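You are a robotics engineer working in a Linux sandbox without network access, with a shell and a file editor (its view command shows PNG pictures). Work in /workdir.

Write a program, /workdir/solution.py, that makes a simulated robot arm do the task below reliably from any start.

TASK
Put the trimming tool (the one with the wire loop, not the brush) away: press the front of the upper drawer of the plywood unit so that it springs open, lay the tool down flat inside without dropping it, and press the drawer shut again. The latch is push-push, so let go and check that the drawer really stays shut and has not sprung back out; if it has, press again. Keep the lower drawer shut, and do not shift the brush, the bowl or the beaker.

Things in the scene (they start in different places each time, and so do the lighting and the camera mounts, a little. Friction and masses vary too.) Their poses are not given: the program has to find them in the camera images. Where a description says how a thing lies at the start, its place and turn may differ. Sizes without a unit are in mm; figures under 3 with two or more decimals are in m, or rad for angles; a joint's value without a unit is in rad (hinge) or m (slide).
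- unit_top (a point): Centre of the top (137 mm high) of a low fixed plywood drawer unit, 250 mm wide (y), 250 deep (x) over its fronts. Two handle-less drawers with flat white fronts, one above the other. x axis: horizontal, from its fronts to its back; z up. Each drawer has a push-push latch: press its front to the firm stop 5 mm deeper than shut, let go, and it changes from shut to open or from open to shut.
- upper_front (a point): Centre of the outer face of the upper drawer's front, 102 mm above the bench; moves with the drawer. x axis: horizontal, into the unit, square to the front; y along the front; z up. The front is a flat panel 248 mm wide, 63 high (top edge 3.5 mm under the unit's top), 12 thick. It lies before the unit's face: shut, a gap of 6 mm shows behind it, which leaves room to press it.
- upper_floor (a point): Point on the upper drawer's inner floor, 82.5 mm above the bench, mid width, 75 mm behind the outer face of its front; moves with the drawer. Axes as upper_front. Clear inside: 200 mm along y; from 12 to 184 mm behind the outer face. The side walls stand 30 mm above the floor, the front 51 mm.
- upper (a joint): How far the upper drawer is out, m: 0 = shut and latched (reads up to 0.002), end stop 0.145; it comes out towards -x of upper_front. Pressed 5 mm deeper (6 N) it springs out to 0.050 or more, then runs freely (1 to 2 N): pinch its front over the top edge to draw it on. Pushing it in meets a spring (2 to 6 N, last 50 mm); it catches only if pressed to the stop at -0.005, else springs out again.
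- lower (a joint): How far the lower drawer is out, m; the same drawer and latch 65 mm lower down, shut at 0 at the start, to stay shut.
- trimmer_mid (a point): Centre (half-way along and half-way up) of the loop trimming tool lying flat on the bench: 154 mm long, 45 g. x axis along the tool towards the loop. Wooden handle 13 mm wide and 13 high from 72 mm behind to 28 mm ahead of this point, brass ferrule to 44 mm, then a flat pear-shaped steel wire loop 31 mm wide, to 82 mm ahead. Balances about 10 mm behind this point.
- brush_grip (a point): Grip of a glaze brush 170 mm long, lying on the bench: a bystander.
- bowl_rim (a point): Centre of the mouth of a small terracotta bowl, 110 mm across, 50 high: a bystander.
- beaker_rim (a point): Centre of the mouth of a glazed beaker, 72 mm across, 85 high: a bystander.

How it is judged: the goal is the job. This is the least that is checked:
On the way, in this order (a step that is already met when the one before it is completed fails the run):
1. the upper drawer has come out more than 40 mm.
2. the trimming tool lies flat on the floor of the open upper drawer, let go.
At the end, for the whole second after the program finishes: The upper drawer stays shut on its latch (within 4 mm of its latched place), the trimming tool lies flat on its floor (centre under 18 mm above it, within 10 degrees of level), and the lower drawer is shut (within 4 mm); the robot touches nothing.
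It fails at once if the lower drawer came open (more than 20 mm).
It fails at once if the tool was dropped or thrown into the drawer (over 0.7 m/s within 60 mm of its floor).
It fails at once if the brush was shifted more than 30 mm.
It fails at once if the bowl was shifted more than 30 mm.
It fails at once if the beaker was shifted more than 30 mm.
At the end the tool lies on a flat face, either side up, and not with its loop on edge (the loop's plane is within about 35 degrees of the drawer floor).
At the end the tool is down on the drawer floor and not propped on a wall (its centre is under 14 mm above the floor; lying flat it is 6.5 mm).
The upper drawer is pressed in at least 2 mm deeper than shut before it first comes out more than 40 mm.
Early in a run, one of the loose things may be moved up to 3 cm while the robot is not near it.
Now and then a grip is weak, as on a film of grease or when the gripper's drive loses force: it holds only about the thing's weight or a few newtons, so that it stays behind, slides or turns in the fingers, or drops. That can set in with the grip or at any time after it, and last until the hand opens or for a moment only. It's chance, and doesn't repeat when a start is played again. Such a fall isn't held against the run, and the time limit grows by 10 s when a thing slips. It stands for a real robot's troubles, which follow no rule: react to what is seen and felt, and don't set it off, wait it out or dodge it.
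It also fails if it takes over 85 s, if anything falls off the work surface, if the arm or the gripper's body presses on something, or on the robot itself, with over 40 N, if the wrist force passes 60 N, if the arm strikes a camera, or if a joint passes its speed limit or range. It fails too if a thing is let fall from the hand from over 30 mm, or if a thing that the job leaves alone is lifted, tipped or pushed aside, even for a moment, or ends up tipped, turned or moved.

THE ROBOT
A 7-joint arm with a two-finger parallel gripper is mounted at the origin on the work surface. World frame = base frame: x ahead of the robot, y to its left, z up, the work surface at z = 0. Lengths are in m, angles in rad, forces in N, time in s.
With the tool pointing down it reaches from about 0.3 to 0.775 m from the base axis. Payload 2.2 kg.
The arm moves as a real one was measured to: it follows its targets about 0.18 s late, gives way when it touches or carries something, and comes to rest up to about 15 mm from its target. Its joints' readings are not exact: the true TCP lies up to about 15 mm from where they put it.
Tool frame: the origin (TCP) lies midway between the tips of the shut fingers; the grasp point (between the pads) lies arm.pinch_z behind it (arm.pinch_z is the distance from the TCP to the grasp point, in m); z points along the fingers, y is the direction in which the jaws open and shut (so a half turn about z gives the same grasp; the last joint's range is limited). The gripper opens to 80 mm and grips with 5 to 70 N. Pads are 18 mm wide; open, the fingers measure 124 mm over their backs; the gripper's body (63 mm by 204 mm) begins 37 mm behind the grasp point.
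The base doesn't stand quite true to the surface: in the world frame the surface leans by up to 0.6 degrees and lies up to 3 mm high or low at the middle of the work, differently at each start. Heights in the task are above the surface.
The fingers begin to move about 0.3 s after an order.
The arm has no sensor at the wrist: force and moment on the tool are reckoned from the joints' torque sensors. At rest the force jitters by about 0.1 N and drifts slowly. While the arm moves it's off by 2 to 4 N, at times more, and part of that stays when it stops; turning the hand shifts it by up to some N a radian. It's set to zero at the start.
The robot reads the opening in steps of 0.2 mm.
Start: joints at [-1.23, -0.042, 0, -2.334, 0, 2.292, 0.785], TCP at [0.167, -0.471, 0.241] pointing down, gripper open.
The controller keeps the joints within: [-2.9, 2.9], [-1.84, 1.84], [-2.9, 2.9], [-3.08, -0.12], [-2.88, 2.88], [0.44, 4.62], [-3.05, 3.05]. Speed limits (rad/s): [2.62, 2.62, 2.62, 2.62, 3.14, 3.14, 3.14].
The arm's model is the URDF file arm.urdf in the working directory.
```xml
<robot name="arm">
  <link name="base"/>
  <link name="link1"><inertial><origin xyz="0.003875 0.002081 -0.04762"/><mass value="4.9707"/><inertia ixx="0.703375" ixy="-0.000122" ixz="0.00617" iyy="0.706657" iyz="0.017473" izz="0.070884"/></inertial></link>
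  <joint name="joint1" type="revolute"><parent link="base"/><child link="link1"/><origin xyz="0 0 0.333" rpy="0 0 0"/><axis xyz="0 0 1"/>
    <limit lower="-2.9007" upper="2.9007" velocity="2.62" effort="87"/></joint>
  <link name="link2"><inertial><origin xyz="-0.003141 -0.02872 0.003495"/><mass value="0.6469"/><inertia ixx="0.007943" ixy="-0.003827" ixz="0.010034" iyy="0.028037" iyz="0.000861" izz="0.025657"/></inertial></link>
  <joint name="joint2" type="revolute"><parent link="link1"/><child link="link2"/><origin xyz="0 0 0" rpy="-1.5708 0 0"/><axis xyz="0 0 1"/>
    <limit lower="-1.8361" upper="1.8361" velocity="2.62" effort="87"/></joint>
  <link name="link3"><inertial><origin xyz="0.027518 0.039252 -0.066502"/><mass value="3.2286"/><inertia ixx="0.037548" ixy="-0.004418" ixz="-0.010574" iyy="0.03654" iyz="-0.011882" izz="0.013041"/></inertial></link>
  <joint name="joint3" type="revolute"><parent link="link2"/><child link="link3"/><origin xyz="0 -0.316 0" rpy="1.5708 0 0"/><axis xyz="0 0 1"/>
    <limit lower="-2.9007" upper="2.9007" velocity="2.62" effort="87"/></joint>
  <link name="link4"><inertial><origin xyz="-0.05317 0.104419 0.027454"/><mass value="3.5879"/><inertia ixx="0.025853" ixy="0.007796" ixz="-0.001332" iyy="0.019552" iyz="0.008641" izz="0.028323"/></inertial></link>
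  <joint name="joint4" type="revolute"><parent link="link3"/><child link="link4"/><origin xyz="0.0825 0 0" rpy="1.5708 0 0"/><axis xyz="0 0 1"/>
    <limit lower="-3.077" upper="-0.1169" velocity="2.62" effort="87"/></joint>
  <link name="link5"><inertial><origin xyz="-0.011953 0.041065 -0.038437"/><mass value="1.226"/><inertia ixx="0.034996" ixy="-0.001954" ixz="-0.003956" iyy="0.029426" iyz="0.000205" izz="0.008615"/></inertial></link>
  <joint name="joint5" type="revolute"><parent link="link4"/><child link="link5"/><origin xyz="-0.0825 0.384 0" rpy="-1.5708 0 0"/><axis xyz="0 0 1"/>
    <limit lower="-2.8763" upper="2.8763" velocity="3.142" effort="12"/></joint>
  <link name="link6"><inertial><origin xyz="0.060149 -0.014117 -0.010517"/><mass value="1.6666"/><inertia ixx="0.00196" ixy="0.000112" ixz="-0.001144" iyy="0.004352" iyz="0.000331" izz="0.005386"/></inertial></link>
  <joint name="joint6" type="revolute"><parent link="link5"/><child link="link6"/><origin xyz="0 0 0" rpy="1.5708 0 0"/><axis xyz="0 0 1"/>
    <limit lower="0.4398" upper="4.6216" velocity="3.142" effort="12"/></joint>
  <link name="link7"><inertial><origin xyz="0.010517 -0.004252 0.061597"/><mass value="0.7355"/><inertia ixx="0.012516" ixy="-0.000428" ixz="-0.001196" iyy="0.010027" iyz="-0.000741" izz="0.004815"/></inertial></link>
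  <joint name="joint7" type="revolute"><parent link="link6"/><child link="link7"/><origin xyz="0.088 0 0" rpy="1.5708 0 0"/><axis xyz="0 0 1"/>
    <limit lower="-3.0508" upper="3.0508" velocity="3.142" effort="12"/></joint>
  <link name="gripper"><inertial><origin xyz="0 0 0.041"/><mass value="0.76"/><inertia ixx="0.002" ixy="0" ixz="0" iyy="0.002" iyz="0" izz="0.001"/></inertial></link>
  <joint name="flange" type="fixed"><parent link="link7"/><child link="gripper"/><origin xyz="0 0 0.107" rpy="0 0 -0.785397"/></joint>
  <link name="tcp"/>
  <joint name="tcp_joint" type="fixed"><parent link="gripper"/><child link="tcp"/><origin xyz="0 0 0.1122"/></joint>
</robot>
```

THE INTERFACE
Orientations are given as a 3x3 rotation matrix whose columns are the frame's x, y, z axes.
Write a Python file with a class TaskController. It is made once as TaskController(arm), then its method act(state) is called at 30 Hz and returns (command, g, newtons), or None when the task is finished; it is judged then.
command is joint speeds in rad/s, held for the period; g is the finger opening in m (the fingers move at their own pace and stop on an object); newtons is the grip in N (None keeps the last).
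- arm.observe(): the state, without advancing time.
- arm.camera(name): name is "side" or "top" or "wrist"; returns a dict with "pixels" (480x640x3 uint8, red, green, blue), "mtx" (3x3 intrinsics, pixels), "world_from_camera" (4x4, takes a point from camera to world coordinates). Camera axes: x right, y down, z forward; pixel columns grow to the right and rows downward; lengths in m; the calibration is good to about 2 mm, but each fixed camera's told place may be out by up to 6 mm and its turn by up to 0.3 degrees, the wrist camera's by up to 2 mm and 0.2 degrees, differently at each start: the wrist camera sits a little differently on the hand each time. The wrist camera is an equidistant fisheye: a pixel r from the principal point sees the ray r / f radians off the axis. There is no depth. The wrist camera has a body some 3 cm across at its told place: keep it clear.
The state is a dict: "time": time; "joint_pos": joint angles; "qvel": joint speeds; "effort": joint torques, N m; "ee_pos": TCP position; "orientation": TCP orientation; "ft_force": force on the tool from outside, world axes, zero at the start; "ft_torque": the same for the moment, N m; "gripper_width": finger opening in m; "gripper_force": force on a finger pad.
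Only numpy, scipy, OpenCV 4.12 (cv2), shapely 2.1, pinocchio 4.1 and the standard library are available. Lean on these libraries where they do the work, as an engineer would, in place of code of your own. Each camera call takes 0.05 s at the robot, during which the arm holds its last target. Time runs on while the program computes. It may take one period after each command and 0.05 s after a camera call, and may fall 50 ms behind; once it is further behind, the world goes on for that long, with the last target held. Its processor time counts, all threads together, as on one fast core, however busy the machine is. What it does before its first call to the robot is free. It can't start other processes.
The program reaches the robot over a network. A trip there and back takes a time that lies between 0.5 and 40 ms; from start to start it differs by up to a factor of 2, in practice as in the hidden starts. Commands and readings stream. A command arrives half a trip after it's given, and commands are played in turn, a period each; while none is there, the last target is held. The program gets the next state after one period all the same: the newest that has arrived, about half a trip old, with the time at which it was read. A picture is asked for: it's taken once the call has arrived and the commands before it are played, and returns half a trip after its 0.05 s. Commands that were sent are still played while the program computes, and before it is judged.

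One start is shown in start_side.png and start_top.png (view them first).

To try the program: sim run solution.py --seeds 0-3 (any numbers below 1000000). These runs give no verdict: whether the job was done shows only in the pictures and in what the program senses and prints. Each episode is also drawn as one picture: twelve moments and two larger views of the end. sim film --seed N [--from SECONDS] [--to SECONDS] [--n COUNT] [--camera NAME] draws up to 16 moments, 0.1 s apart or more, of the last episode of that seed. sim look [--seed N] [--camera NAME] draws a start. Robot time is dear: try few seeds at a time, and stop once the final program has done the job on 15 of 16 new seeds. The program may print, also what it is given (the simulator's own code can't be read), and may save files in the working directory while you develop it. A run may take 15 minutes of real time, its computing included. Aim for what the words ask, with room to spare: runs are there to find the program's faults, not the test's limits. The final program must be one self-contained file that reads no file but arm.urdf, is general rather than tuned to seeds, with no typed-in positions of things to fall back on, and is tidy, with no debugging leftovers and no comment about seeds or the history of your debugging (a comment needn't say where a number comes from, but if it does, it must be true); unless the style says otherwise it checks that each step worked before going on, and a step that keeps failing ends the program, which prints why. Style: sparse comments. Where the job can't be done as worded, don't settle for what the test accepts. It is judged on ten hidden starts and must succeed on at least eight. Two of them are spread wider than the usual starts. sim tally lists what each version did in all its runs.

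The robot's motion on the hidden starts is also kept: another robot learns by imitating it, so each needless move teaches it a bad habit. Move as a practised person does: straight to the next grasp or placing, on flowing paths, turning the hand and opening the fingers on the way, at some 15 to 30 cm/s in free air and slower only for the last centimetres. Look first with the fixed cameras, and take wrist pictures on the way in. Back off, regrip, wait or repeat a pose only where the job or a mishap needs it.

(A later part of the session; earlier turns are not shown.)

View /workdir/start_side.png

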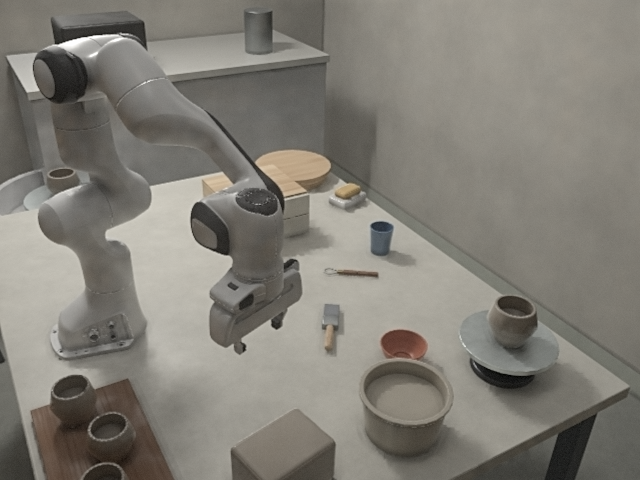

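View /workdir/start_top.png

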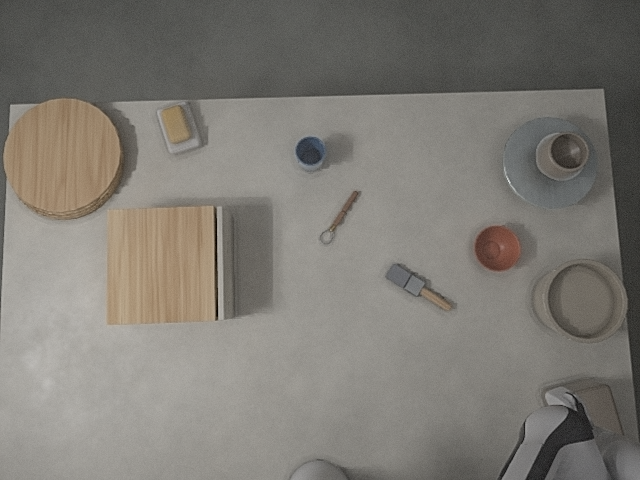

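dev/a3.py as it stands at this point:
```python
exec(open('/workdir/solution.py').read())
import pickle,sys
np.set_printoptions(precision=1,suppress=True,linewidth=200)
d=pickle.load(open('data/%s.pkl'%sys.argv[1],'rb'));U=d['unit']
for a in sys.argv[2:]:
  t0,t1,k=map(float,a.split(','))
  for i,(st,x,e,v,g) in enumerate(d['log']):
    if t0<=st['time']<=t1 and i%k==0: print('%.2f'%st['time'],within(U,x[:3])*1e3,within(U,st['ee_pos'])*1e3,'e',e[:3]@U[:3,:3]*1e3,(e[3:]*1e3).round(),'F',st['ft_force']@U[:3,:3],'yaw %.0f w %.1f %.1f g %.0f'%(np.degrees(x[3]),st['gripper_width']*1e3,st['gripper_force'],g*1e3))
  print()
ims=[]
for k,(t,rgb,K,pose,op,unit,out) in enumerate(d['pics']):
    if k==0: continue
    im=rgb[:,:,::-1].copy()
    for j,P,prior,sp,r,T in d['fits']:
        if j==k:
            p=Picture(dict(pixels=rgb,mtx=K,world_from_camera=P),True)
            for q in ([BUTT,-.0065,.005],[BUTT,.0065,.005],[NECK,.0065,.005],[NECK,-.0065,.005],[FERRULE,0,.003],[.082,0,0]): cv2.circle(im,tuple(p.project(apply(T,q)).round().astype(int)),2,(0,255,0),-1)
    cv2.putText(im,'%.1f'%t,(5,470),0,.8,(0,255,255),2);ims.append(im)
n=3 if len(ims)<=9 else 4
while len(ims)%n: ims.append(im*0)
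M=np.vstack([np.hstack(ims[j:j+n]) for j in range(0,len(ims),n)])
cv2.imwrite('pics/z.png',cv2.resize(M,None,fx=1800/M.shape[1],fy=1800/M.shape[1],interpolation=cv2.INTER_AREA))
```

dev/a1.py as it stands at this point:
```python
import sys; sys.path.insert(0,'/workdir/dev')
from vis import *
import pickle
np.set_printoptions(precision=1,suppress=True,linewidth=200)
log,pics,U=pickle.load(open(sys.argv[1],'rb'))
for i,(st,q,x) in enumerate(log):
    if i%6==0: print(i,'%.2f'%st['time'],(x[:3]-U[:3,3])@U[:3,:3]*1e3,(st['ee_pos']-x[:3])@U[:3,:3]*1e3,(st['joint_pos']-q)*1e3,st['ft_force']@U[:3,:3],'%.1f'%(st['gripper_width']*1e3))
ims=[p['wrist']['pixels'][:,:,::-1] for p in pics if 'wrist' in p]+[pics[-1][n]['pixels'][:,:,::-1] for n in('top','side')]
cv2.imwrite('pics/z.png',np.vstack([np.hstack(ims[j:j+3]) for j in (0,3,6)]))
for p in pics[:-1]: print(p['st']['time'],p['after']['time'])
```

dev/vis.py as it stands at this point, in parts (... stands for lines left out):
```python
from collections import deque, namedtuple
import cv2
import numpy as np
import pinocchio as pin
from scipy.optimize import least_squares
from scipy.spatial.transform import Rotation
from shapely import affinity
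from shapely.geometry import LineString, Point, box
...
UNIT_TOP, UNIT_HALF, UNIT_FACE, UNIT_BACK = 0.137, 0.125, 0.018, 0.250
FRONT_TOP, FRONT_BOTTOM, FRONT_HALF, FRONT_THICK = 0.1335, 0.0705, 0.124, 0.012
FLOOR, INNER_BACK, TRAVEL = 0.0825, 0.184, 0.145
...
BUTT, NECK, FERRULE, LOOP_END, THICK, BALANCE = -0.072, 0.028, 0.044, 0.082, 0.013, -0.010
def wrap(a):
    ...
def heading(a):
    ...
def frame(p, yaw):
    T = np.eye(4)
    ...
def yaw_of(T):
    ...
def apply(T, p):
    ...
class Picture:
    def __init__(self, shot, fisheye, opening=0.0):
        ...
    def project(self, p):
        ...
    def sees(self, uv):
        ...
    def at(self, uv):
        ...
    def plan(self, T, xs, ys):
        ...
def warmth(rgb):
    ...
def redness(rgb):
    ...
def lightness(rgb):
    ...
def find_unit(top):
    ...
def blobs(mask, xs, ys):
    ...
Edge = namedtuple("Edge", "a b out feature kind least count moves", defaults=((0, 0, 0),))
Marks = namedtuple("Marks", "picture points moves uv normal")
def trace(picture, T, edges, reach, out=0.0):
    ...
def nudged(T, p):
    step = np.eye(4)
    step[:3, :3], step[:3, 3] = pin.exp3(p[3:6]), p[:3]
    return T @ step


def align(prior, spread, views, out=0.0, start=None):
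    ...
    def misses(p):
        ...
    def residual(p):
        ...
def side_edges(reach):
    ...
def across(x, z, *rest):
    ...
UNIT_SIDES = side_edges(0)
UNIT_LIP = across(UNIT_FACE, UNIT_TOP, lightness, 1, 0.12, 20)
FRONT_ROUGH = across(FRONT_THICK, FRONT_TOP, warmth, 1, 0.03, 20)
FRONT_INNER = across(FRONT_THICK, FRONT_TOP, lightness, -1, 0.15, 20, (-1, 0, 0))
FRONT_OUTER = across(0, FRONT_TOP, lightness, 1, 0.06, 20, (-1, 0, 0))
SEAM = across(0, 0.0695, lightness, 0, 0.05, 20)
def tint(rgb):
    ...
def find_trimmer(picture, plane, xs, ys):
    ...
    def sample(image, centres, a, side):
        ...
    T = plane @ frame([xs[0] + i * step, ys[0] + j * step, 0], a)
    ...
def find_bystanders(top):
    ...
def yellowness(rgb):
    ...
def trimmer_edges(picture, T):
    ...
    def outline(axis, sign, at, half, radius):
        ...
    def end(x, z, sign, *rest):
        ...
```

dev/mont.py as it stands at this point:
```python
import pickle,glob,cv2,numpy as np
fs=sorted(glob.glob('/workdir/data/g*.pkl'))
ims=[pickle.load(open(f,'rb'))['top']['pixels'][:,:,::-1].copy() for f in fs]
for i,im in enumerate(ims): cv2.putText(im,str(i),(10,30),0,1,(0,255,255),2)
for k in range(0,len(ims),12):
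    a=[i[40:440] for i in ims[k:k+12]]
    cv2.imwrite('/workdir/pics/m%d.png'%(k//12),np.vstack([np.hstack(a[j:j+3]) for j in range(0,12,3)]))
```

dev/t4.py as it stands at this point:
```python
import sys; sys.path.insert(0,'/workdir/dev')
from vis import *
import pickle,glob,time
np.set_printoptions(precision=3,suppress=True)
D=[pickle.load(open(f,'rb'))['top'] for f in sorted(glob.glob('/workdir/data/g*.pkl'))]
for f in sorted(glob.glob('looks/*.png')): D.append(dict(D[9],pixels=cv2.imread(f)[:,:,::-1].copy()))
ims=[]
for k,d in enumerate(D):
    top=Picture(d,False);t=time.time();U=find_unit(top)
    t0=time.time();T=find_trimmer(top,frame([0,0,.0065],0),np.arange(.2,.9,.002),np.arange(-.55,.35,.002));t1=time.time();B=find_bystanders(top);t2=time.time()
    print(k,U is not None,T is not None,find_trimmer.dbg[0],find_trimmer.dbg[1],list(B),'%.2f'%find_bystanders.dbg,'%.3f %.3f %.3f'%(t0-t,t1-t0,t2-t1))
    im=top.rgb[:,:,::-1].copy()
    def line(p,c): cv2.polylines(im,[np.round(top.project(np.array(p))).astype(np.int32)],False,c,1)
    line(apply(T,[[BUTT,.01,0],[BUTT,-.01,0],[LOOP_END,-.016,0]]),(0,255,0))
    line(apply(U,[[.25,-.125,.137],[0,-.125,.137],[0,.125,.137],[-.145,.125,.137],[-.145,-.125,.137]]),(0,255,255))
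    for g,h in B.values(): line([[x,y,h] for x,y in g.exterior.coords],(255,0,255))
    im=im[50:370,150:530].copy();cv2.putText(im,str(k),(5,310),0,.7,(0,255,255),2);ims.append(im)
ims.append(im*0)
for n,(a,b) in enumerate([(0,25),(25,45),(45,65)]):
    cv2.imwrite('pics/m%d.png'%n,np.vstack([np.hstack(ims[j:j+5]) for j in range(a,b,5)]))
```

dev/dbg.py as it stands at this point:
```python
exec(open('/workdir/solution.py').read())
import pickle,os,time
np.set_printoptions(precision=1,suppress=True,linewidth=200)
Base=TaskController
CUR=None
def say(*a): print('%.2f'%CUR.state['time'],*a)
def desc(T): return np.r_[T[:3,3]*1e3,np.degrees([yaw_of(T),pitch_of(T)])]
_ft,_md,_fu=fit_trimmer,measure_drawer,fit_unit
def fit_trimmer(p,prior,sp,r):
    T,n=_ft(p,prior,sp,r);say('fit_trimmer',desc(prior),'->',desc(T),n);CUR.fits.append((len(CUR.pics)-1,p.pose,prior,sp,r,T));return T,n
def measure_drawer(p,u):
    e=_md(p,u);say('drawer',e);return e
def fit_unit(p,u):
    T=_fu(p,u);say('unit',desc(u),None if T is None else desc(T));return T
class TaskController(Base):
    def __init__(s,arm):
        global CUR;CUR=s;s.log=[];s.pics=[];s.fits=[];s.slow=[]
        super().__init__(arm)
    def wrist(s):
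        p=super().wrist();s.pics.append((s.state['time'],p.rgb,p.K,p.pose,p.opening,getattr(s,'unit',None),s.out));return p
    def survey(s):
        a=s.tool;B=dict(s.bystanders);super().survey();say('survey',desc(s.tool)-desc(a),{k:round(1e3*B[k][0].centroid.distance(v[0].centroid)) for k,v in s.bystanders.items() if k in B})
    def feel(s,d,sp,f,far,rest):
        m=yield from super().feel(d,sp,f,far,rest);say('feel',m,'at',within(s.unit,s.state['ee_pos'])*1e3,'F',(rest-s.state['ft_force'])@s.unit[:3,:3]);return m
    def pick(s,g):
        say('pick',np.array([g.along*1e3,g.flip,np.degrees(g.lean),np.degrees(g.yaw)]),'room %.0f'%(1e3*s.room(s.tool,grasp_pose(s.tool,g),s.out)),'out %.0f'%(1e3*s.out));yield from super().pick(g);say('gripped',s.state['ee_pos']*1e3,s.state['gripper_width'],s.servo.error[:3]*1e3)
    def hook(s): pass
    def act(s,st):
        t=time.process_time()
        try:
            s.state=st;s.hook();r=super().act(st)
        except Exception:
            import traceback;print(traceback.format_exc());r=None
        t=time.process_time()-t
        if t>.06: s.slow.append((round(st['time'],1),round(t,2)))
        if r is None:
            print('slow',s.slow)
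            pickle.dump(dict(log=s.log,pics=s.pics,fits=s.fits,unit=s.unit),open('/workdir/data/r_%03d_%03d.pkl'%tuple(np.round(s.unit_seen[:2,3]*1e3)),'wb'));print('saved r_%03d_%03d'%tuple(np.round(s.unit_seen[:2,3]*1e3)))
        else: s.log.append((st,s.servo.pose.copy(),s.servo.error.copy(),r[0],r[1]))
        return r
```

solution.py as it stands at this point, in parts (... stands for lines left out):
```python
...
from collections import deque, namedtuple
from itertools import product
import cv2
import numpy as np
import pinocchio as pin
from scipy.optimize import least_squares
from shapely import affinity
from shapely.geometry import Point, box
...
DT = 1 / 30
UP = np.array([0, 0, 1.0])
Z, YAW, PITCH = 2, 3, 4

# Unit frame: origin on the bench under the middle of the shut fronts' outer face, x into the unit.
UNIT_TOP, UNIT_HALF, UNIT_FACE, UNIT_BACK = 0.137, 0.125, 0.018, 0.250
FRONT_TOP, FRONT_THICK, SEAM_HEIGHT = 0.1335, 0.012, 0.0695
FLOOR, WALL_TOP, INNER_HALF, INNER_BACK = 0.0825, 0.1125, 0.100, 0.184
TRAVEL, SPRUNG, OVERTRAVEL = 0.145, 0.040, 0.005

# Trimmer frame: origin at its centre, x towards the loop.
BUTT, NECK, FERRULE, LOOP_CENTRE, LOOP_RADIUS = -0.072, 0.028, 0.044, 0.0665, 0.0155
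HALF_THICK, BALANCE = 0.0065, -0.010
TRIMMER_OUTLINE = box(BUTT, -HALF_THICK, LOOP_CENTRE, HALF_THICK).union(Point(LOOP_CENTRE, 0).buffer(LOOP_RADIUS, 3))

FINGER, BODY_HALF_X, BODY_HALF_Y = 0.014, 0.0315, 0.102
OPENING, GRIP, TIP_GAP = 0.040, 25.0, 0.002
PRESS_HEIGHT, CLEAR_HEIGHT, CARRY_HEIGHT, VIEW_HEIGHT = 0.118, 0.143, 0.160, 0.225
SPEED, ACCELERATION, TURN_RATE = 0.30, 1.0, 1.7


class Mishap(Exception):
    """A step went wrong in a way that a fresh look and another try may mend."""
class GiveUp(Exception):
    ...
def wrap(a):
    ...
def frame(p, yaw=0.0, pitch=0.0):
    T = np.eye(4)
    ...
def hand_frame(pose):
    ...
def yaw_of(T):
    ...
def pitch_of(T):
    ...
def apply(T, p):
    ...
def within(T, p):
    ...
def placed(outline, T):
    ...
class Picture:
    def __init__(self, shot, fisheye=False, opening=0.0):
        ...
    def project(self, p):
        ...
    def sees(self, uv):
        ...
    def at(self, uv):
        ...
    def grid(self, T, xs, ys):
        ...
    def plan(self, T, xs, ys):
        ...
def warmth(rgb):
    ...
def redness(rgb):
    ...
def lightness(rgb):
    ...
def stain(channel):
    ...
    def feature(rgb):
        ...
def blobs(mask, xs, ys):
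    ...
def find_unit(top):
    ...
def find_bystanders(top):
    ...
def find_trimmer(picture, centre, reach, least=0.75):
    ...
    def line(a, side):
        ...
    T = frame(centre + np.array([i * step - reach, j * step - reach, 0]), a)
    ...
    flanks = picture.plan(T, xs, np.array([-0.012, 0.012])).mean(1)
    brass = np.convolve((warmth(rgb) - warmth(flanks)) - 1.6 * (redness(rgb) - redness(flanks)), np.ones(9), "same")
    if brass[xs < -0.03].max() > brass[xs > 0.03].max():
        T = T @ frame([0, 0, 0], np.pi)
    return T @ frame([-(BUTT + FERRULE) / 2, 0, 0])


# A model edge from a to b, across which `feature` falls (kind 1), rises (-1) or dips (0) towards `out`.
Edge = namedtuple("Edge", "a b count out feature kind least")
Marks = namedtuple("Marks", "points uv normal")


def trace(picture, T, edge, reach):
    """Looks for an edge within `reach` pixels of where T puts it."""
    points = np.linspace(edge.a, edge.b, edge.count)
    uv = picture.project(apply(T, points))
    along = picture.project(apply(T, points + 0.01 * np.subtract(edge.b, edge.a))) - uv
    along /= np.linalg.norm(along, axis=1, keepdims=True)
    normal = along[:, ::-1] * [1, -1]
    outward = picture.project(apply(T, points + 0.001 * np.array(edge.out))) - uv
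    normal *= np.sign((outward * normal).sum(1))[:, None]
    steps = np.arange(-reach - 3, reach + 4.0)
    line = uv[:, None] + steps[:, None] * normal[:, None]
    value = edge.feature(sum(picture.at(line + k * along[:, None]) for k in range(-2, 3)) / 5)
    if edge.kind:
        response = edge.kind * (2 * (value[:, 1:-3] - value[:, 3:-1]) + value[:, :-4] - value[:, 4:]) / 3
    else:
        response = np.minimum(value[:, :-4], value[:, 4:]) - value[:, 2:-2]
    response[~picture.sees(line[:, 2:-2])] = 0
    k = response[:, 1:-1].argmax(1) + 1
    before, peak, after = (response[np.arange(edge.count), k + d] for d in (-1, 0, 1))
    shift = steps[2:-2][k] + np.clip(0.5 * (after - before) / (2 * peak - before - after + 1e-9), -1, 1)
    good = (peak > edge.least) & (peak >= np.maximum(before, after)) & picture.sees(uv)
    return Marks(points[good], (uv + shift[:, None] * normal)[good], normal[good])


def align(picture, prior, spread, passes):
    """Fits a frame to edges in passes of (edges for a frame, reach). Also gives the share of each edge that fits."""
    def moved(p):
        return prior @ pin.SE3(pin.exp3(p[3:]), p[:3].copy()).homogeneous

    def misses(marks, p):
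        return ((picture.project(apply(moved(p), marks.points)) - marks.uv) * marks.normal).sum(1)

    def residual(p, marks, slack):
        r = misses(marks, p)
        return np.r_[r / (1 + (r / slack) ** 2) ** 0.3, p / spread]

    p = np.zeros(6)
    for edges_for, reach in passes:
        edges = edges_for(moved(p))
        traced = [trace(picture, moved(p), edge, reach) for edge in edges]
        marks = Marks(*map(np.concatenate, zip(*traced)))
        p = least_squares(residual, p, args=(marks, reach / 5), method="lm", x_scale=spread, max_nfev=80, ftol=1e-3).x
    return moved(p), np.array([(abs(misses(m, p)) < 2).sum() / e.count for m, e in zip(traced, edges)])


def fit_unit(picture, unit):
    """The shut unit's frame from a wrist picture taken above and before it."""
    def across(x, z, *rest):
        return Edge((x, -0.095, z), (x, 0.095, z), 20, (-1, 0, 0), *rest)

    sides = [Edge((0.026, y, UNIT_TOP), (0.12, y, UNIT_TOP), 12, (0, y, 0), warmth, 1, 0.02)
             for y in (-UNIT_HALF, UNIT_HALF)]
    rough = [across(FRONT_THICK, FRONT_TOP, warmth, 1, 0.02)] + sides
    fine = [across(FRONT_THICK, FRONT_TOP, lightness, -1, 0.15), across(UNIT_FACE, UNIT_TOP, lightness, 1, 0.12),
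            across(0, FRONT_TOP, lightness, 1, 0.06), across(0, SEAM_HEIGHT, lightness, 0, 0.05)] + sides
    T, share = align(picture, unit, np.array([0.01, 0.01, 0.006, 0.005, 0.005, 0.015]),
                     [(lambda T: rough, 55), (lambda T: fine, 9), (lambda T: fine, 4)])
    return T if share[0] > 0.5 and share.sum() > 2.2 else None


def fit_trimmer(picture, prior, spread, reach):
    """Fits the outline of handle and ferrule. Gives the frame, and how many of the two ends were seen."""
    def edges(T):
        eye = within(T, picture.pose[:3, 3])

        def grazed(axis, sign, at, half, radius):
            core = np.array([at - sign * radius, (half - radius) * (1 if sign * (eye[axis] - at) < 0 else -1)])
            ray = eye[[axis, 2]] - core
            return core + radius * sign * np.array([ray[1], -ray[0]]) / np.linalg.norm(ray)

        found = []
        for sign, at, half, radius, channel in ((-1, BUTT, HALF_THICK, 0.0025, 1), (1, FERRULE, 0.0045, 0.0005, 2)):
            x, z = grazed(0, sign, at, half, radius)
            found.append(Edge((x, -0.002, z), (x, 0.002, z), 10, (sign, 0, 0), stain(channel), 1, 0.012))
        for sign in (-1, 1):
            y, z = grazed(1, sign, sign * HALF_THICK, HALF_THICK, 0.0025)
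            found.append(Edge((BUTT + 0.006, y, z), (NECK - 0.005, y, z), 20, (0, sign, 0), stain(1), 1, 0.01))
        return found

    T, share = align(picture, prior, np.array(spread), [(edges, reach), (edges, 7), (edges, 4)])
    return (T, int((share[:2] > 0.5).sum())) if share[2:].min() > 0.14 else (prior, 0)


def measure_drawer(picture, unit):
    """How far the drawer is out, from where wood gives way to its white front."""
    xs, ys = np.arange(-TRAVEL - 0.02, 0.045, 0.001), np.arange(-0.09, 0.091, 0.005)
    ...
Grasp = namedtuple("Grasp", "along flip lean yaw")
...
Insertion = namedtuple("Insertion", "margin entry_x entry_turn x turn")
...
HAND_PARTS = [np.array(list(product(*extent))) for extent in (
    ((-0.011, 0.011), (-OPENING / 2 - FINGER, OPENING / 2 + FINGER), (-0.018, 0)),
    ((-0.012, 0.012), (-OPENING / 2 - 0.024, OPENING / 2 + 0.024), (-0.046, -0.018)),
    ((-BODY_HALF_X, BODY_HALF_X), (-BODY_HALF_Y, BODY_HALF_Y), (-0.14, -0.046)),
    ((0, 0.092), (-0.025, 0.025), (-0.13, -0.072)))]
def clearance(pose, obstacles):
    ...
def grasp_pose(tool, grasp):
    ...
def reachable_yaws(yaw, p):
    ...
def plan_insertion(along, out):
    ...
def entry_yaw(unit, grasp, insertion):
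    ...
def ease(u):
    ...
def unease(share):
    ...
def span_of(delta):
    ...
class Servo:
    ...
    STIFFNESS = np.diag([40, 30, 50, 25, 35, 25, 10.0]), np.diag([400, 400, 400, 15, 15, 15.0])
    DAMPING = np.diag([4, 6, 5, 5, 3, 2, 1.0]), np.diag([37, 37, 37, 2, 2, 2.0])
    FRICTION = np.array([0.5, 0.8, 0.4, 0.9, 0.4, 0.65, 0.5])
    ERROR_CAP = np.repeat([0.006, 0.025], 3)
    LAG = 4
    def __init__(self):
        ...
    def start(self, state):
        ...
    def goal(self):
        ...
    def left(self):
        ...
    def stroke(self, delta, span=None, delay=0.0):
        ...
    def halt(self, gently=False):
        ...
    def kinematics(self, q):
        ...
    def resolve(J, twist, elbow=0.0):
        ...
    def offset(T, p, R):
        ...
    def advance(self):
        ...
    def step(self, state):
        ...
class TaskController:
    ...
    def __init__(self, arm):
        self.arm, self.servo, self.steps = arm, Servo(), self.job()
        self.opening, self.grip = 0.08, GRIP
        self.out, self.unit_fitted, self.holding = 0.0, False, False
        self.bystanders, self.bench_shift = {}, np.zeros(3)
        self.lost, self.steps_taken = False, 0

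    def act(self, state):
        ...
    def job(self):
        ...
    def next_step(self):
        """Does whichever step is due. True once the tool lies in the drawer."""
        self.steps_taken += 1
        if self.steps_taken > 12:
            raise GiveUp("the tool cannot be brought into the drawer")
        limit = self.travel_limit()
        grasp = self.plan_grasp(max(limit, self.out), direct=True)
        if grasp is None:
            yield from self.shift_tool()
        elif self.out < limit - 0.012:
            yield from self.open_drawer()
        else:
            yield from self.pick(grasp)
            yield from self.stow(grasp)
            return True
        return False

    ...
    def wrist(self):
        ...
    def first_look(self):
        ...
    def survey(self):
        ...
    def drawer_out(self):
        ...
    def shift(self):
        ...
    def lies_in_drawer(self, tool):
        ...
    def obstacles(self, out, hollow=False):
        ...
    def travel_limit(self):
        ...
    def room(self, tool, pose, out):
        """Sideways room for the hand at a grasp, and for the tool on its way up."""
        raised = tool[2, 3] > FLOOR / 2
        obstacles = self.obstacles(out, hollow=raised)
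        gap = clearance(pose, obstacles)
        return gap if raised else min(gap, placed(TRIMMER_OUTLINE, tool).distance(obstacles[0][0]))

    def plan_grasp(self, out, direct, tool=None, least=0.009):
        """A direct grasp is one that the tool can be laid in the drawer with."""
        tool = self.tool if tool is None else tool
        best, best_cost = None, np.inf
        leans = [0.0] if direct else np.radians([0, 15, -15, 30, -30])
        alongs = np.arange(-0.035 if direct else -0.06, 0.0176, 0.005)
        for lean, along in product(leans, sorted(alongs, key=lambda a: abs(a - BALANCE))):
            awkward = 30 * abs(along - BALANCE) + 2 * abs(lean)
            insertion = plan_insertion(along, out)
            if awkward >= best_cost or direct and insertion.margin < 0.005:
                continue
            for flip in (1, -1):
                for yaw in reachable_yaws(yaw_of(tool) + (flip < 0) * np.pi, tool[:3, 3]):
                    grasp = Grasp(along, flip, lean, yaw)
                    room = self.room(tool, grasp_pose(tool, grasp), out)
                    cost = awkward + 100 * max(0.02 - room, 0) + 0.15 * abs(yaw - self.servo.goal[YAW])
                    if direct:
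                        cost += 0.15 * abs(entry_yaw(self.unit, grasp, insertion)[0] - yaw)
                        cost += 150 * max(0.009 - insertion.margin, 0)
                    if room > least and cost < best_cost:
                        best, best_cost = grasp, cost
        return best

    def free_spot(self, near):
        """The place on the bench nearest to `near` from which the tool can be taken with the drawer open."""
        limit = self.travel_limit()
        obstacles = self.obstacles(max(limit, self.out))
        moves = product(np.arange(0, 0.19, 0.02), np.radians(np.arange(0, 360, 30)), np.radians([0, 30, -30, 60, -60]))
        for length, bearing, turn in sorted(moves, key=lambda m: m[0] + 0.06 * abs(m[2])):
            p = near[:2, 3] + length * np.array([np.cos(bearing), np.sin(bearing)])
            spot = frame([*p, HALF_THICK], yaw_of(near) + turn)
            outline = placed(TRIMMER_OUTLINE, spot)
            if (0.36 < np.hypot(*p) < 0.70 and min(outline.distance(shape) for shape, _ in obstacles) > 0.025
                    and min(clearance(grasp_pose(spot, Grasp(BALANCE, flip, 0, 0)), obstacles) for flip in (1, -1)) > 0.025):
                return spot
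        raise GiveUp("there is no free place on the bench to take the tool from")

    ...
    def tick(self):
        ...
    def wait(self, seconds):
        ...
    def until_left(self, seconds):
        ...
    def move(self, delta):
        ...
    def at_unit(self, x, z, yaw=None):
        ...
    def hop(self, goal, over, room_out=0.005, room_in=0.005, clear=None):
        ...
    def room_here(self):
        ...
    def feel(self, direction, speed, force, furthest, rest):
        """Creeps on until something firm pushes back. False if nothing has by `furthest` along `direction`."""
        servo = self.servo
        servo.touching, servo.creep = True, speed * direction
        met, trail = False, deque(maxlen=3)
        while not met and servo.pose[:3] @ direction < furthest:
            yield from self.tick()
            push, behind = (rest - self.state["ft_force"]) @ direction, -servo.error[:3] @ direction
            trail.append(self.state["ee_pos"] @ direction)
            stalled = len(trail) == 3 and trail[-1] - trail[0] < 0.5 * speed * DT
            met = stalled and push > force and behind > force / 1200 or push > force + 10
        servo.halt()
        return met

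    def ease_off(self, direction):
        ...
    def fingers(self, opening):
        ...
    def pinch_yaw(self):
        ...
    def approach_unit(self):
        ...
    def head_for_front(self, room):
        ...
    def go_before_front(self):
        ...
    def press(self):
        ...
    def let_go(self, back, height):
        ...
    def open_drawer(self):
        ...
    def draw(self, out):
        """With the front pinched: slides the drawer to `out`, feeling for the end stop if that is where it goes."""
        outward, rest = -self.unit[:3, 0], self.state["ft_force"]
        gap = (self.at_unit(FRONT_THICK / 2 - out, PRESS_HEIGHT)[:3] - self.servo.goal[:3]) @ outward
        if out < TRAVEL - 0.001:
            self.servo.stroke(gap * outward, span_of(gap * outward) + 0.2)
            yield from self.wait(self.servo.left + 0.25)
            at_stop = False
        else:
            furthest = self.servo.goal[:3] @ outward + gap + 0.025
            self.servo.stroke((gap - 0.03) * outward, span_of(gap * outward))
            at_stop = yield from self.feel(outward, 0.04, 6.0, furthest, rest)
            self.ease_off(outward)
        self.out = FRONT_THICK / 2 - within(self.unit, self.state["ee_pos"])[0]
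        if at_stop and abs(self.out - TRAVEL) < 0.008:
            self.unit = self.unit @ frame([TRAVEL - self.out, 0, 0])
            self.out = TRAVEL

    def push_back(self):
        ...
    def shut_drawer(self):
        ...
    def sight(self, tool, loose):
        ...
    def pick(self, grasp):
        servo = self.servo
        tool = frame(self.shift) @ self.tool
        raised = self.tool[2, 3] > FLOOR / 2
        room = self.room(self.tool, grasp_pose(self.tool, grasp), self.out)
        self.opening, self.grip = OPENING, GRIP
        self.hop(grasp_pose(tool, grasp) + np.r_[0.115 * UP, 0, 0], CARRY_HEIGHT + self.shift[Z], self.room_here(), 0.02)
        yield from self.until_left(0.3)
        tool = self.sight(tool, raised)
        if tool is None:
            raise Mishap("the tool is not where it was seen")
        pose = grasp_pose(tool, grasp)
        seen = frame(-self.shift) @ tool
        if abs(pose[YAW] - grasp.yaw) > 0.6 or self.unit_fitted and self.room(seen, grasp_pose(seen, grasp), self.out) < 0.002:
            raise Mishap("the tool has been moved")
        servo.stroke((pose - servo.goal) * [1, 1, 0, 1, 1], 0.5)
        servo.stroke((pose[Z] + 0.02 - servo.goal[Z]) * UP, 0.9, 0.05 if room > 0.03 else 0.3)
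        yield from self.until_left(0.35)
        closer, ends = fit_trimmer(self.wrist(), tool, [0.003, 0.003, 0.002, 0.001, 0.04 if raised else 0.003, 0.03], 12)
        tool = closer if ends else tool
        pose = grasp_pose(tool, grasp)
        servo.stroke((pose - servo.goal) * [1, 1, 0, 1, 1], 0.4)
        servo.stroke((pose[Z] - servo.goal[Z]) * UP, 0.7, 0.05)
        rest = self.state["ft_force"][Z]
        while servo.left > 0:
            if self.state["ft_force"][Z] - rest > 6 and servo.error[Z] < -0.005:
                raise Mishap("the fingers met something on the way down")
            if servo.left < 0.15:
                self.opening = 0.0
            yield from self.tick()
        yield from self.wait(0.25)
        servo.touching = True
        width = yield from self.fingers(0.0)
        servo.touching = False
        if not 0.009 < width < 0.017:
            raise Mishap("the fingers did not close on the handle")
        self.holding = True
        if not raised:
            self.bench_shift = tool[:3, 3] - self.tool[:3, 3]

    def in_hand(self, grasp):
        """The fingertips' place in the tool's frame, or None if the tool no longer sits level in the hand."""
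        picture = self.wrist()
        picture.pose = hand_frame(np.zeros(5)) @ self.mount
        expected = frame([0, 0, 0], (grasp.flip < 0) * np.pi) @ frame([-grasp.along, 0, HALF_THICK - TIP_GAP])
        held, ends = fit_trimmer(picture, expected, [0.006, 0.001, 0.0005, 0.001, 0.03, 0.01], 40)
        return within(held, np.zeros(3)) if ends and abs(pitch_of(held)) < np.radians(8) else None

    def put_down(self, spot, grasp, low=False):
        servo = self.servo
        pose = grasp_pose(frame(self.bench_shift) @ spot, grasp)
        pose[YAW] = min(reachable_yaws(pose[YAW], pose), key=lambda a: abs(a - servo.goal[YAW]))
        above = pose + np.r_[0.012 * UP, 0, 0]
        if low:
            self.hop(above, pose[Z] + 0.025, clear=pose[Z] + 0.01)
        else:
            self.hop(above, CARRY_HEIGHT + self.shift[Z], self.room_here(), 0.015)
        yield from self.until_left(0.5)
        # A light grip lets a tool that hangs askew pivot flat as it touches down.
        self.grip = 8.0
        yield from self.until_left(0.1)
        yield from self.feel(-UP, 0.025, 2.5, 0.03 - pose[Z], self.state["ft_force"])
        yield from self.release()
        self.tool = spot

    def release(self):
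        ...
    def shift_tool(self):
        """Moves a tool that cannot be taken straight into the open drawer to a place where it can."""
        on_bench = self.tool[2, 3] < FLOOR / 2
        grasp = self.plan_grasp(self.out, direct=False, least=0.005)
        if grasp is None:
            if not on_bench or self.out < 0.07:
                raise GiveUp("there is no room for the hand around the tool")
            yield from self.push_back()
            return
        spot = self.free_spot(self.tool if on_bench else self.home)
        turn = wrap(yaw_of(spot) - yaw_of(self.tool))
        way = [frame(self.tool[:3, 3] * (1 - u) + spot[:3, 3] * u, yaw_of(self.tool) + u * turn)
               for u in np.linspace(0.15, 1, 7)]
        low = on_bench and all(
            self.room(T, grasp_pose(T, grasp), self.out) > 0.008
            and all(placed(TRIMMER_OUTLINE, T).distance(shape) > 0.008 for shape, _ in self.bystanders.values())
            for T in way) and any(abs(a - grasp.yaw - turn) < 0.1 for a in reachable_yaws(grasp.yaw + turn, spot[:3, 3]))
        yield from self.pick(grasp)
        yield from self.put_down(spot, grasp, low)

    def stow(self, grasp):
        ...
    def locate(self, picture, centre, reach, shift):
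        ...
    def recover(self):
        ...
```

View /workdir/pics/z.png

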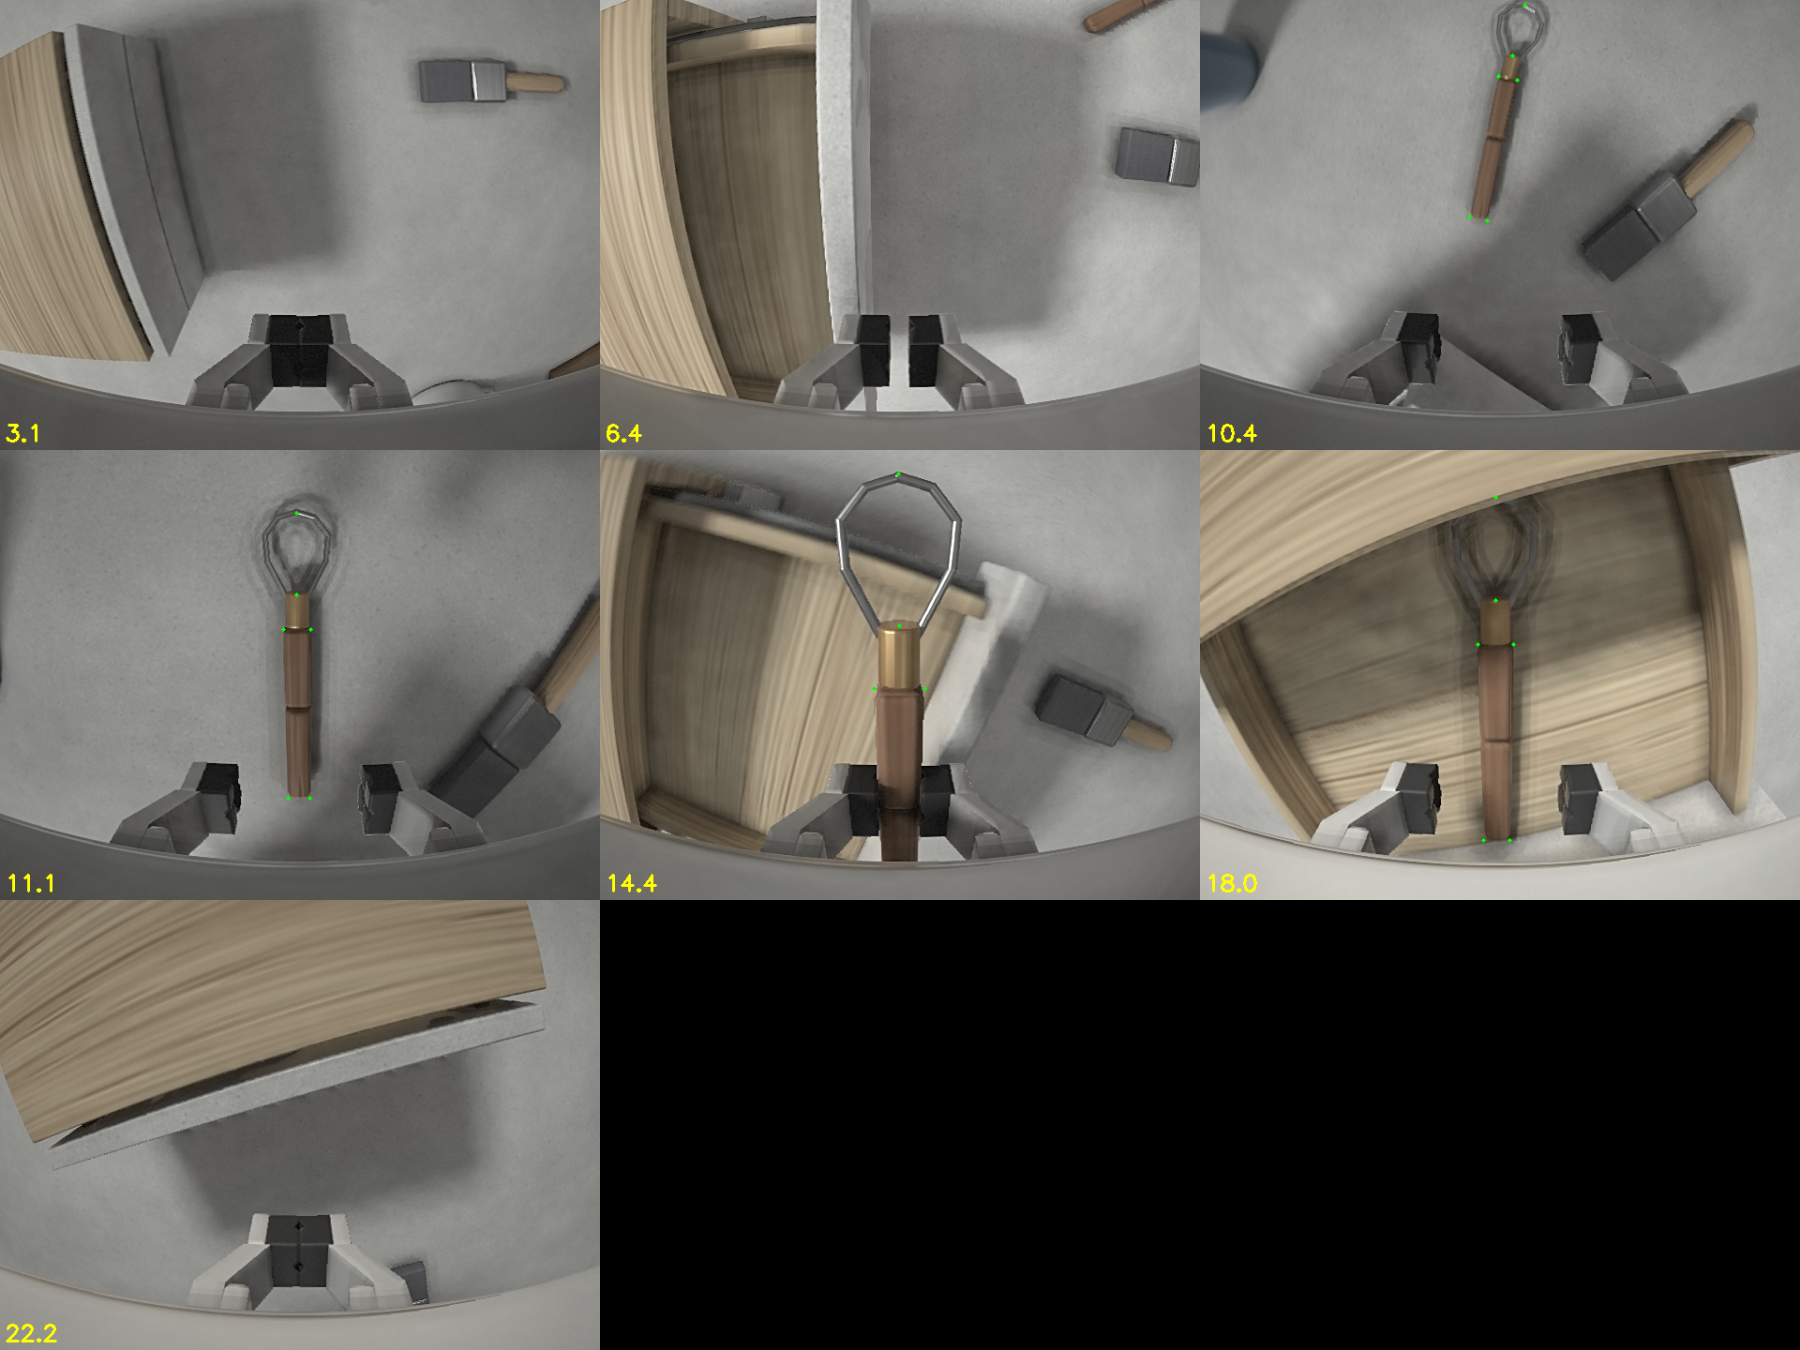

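```bash
cd /workdir; cat > dev/t6.py <<'E'
exec(open('/workdir/solution.py').read())
import pickle
np.set_printoptions(precision=2,suppress=True,linewidth=200)
ims=[]
for n in ('r_482_186','r_563_139'):
  d=pickle.load(open('data/%s.pkl'%n,'rb'))
  for j,P,prior,sp,r,T in d['fits']:
    t,rgb,K,pose,op,_,_=d['pics'][j];p=Picture(dict(pixels=rgb,mtx=K,world_from_camera=P),True,op)
    xs=np.arange(-.08,.088,.0002);ys=np.arange(-.02,.02,.0002)
    im=p.plan(T@frame([0,0,.004]),xs,ys)[:,:,::-1].astype(np.uint8).copy()
    for x in (BUTT,NECK,FERRULE): im[int((x-xs[0])/.0002),::6]=(0,255,0)
    for y in (-.0065,.0065): im[::8,int((y-ys[0])/.0002)]=(0,255,0)
    ims.append(im)
    W=[]
    for x in np.r_[-.064:.025:.008,.036]:
        w=0
        for s in(-1,1):
            m=trace(p,T,Edge((x-.001,s*.006,.004),(x+.001,s*.006,.004),3,(0,s,0),stain(1 if x<.03 else 2),1,.01),7)
            if not len(m.uv): w=np.nan;break
            a=p.project(apply(T,m.points));b=p.project(apply(T,m.points+[0,s*.001,0]));w+=6+np.median(((m.uv-a)*m.normal).sum(1)/((b-a)*m.normal).sum(1))
        W.append(w)
    print(round(t,1),np.array(W))
cv2.imwrite('pics/z.png',np.hstack(ims))
E
python3 dev/t6.py
```

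View /workdir/pics/z.png

```text
10.4 [12.44 12.53 12.42 12.66 12.4  12.32 11.92 12.15 12.46 12.47 12.33 12.14 10.18]
11.1 [12.59 12.7  12.54 12.56 12.52 12.54 12.85 12.91 12.95 13.01 12.93 12.9  10.56]
14.4 [  nan   nan   nan   nan   nan   nan   nan   nan   nan 13.1  12.86 13.71 10.47]
18.0 [12.05 12.01 12.6  12.56 12.42 12.38 12.44 12.24 13.34 13.29 13.17 13.43 10.62]
10.7 [12.34 12.47 12.5  12.26 12.53 12.54 11.02 12.42 12.2  12.2  12.2  11.79  9.86]
11.4 [12.46 12.71 12.62 12.58 12.67 12.82 11.72 12.22 11.9  11.89 12.04 11.74 10.2 ]
15.0 [12.78 12.82 12.81 12.77 12.75 12.69   nan   nan   nan   nan   nan   nan   nan]
18.2 [12.87 12.99 12.57 12.59 12.44 12.15 12.29 12.14 11.78  8.52  6.15  6.07  8.77]
```

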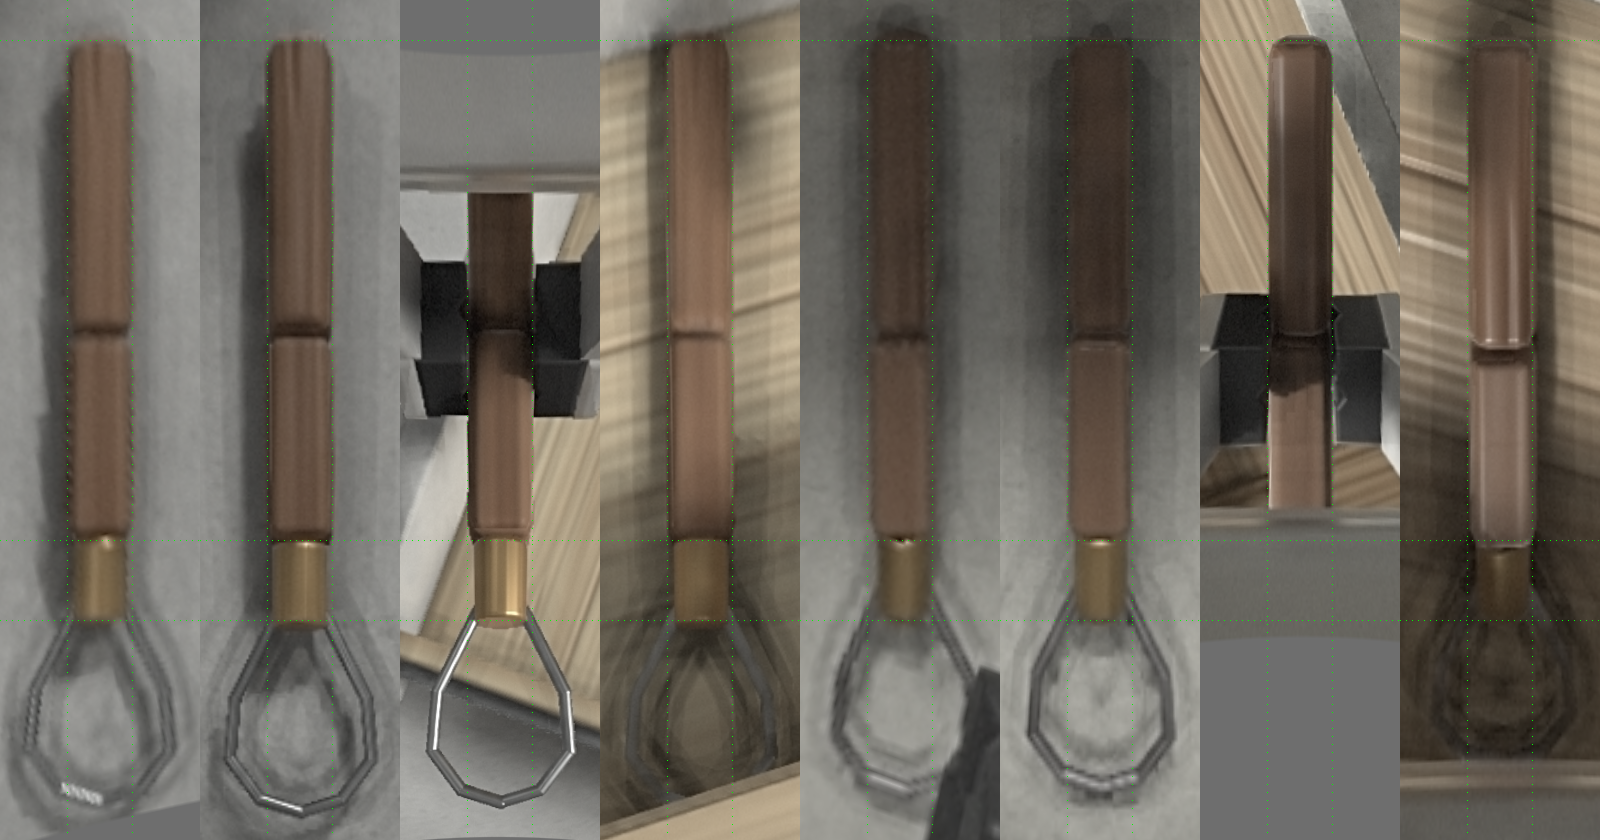

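```bash
cd /workdir; cat > dev/ed.py <<'E'
s=open('/workdir/solution.py').read()
def rep(a,b):
    global s
    assert s.count(a)==1,(s.count(a),a)
    s=s.replace(a,b)
def save(): open('/workdir/solution.py','w').write(s)
E
python3 - <<'E'
exec(open('dev/ed.py').read())
rep("-servo.error[:3] @ direction","servo.error[:3] @ direction")
rep('''towards `out`.
Edge = namedtuple("Edge", "a b count out feature kind least")
Marks = namedtuple("Marks", "points uv normal")''','''towards `out`.
# Edges that `swell` share one unknown offset in pixels, as blur gives a thin thing's sides.
Edge = namedtuple("Edge", "a b count out feature kind least swell", defaults=(0,))
Marks = namedtuple("Marks", "points uv normal swell")''')
rep("[good], normal[good])","[good], normal[good], np.full(good.sum(), edge.swell))")
rep("pin.exp3(p[3:]), p[:3]","pin.exp3(p[3:6]), p[:3]")
rep("- marks.uv) * marks.normal).sum(1)","- marks.uv) * marks.normal).sum(1) + p[6] * marks.swell")
rep("p = np.zeros(6)\n","p, spread = np.zeros(7), np.r_[spread, swell]\n")
rep("def align(picture, prior, spread, passes):","def align(picture, prior, spread, passes, swell=1.0):")
rep("np.array([0.01, 0.01, 0.006, 0.005, 0.005, 0.015])","[0.01, 0.01, 0.006, 0.005, 0.005, 0.015]")
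rep("def fit_trimmer(picture, prior, spread, reach):","def fit_trimmer(picture, prior, spread, reach, swell=1.0):")
rep("(1, FERRULE, 0.0045, 0.0005, 2)","(1, FERRULE, 0.0052, 0.0005, 2)")
rep('''        for sign in (-1, 1):
            y, z = grazed(1, sign, sign * HALF_THICK, HALF_THICK, 0.0025)
            found.append(Edge((BUTT + 0.006, y, z), (NECK - 0.005, y, z), 20, (0, sign, 0), stain(1), 1, 0.01))
''','''        for sign, (x0, x1, half, count) in product((-1, 1), ((-0.066, -0.018, 0.0064, 10), (-0.007, 0.022, 0.0061, 7))):
            y, z = grazed(1, sign, sign * half, HALF_THICK, 0.0025)
            found.append(Edge((x0, y, z), (x1, y, z), count, (0, sign, 0), stain(1), 1, 0.01, swell=1))
''')
rep('''np.array(spread), [(edges, reach), (edges, 7), (edges, 4)])
    return (T, int((share[:2] > 0.5).sum())) if share[2:].min() > 0.14 else (prior, 0)''','''spread, [(edges, reach), (edges, 7), (edges, 4)], swell)
    return (T, int((share[:2] > 0.5).sum())) if share[2:].reshape(2, 2).sum(1).min() > 0.35 else (prior, 0)''')
rep("[0.006, 0.001, 0.0005, 0.001, 0.03, 0.01], 40)","[0.006, 0.001, 0.0005, 0.001, 0.03, 0.01], 40, swell=0.1)")
rep("self.feel(outward, 0.04, 6.0","self.feel(outward, 0.03, 5.0")
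rep("(gap - 0.03) * outward","(gap - 0.024) * outward")
rep('''        limit = self.travel_limit()
        grasp = self.plan_grasp(max(limit, self.out), direct=True)
        if grasp is None:
            yield from self.shift_tool()
        elif self.out < limit - 0.012:
''','''        out, grasp = self.plan()
        if grasp is None:
            yield from self.shift_tool()
        elif out != self.out:
''')
rep('''        limit = self.travel_limit()
        if abs(width - FRONT_THICK) < 0.004 and self.plan_grasp(limit, direct=True) is not None:
            yield from self.draw(limit)
''','''        out, grasp = self.plan()
        if abs(width - FRONT_THICK) < 0.004 and grasp is not None:
            yield from self.draw(out)
''')
rep('''    def free_spot(self''','''    def plan(self):
        """How far to have the drawer out, and the grasp. A shorter pull can leave the hand room beside the tool."""
        limit = self.travel_limit()
        options = [(self.out, 0.006)] if self.out > min(limit, SHORT_PULL) - 0.008 else []
        if self.tool[2, 3] < FLOOR / 2:
            outs = np.linspace(limit, min(limit, SHORT_PULL), 4)
            options += [(out, least) for least in (0.018, 0.010) for out in outs]
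        for out, least in dict.fromkeys(options):
            grasp = self.plan_grasp(out, least, direct=True)
            if grasp is not None:
                return out, grasp
        return limit, None

    def free_spot(self''')
rep("def plan_grasp(self, out, direct, tool=None, least=0.009):","def plan_grasp(self, out, least, direct):")
rep('''        tool = self.tool if tool is None else tool
        best, best_cost = None, np.inf''','''        tool, best, best_cost = self.tool, None, np.inf''')
rep("self.plan_grasp(self.out, direct=False, least=0.005)","self.plan_grasp(self.out, 0.005, direct=False)")
rep("TRAVEL, SPRUNG, OVERTRAVEL = 0.145, 0.040, 0.005","TRAVEL, SHORT_PULL, SPRUNG, OVERTRAVEL = 0.145, 0.109, 0.040, 0.005")
rep("or self.unit_fitted and self.room","or self.room")
rep("            self.bench_shift = tool[:3, 3] - self.tool[:3, 3]","            self.bench_level = tool[2, 3] - HALF_THICK")
rep("self.bystanders, self.bench_shift = {}, np.zeros(3)","self.bystanders, self.bench_level = {}, 0.0")
rep("frame(self.bench_shift) @ spot","frame([*self.shift[:2], self.bench_level]) @ spot")
rep("0.040, 25.0, 0.002","0.040, 25.0, 0.0025")
save()
E
sed -i 's/def fit_trimmer(p,prior,sp,r):/def fit_trimmer(p,prior,sp,r,swell=1.):/; s/_ft(p,prior,sp,r)/_ft(p,prior,sp,r,swell)/' dev/dbg.py
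cat > dev/t7.py <<'E'
exec(open('/workdir/solution.py').read())
import pickle,sys,glob,time
np.set_printoptions(precision=1,suppress=True,linewidth=200)
def desc(T): return np.r_[T[:3,3]*1e3,np.degrees([yaw_of(T),pitch_of(T)])]
for n in sys.argv[1:]:
  d=pickle.load(open('data/%s.pkl'%n,'rb'))
  for j,P,prior,sp,r,T in d['fits']:
    t,rgb,K,pose,op,_,_=d['pics'][j];p=Picture(dict(pixels=rgb,mtx=K,world_from_camera=P),True,op)
    T2,e=fit_trimmer(p,prior,sp,r,.1 if r==40 else 1.);print(round(t,1),desc(T),desc(T2),e)
E
python3 dev/t7.py r_482_186 r_563_139
cat > dev/t8.py <<'E'
exec(open('/workdir/solution.py').read())
import pickle,glob,time
np.set_printoptions(precision=0,suppress=True,linewidth=200)
G=[pickle.load(open(f,'rb')) for f in sorted(glob.glob('/workdir/data/g*.pkl'))]
D=[g['top'] for g in G[:24]]+[dict(G[9]['top'],pixels=cv2.imread(f)[:,:,::-1].copy()) for f in sorted(glob.glob('looks/*.png'))]
class A:
    def camera(s,n): return s.d
for k,d in enumerate(D):
    a=A();a.d=d;c=TaskController(a);c.servo.start(G[0]['state']);c.first_look();c.servo.base[3]=c.pinch_yaw()
    t=time.time();out,g=c.plan();t=time.time()-t
    if g is None:
        g=c.plan_grasp(0,.005,False);sp=c.free_spot(c.tool);print(k,k+76,'RELOCATE',g,(sp-c.tool)[:2,3]*1e3,np.degrees(wrap(yaw_of(sp)-yaw_of(c.tool))),round(t,3))
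    else:
        r=c.room(c.tool,grasp_pose(c.tool,g),out);w=plan_insertion(g.along,out)
        if r<.025 or out<.144 or len(c.bystanders)<3 or abs(g.along+.01)>.001: print(k,k+76,len(c.bystanders),'out %.0f room %.0f along %.0f flip %d margin %.1f turns %.0f %.0f t %.3f'%(out*1e3,r*1e3,g.along*1e3,g.flip,w.margin*1e3,np.degrees(w.entry_turn),np.degrees(w.turn),t))
E
python3 dev/t8.py
```

```text
10.4 [ 605.5 -116.3   11.   -68.4    0. ] [ 605.5 -116.2   11.1  -68.3   -0. ] 2
11.1 [ 603.  -112.3    7.8  -68.1   -0. ] [ 603.  -112.2    7.8  -68.1   -0. ] 2
14.4 [ 8.7 -0.   4.5  0.  -0.2] [10.   0.   4.5  0.  -0. ] 0
18.0 [479.8 131.4  92.9  60.2   0.2] [479.6 131.8  94.9  60.7  -1.3] 2
10.7 [ 627.4 -171.8   14.1  -89.8   -0. ] [ 627.3 -171.8   13.6  -89.8   -0. ] 2
11.4 [ 625.9 -169.3   13.9  -89.2   -0.1] [ 625.8 -169.3   13.4  -89.4   -0. ] 2
15.0 [ -9.6   0.1   4.2 179.9  -3.1] [ -9.6   0.    4.3 180.   -2.2] 1
18.2 [577.3  88.   90.6 111.8  -3.6] [576.8  87.9  92.2 112.3  -0.1] 2
0 76 3 out 145 room 15 along -35 flip 1 margin 9.0 turns 44 0 t 0.048
4 80 3 out 145 room 19 along -20 flip 1 margin 9.8 turns 44 12 t 0.004
10 86 3 out 109 room 12 along -25 flip 1 margin 9.3 turns 63 9 t 0.036
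12 88 3 out 145 room 19 along 15 flip -1 margin 9.2 turns 44 8 t 0.010
Traceback (most recent call last):
  File "/workdir/dev/t8.py", line 10, in <module>
    t=time.time();out,g=c.plan();t=time.time()-t
                        ~~~~~~^^
  File "<string>", line 702, in plan
  File "<string>", line 688, in plan_grasp
  File "<string>", line 424, in entry_yaw
ValueError: min() iterable argument is empty
```

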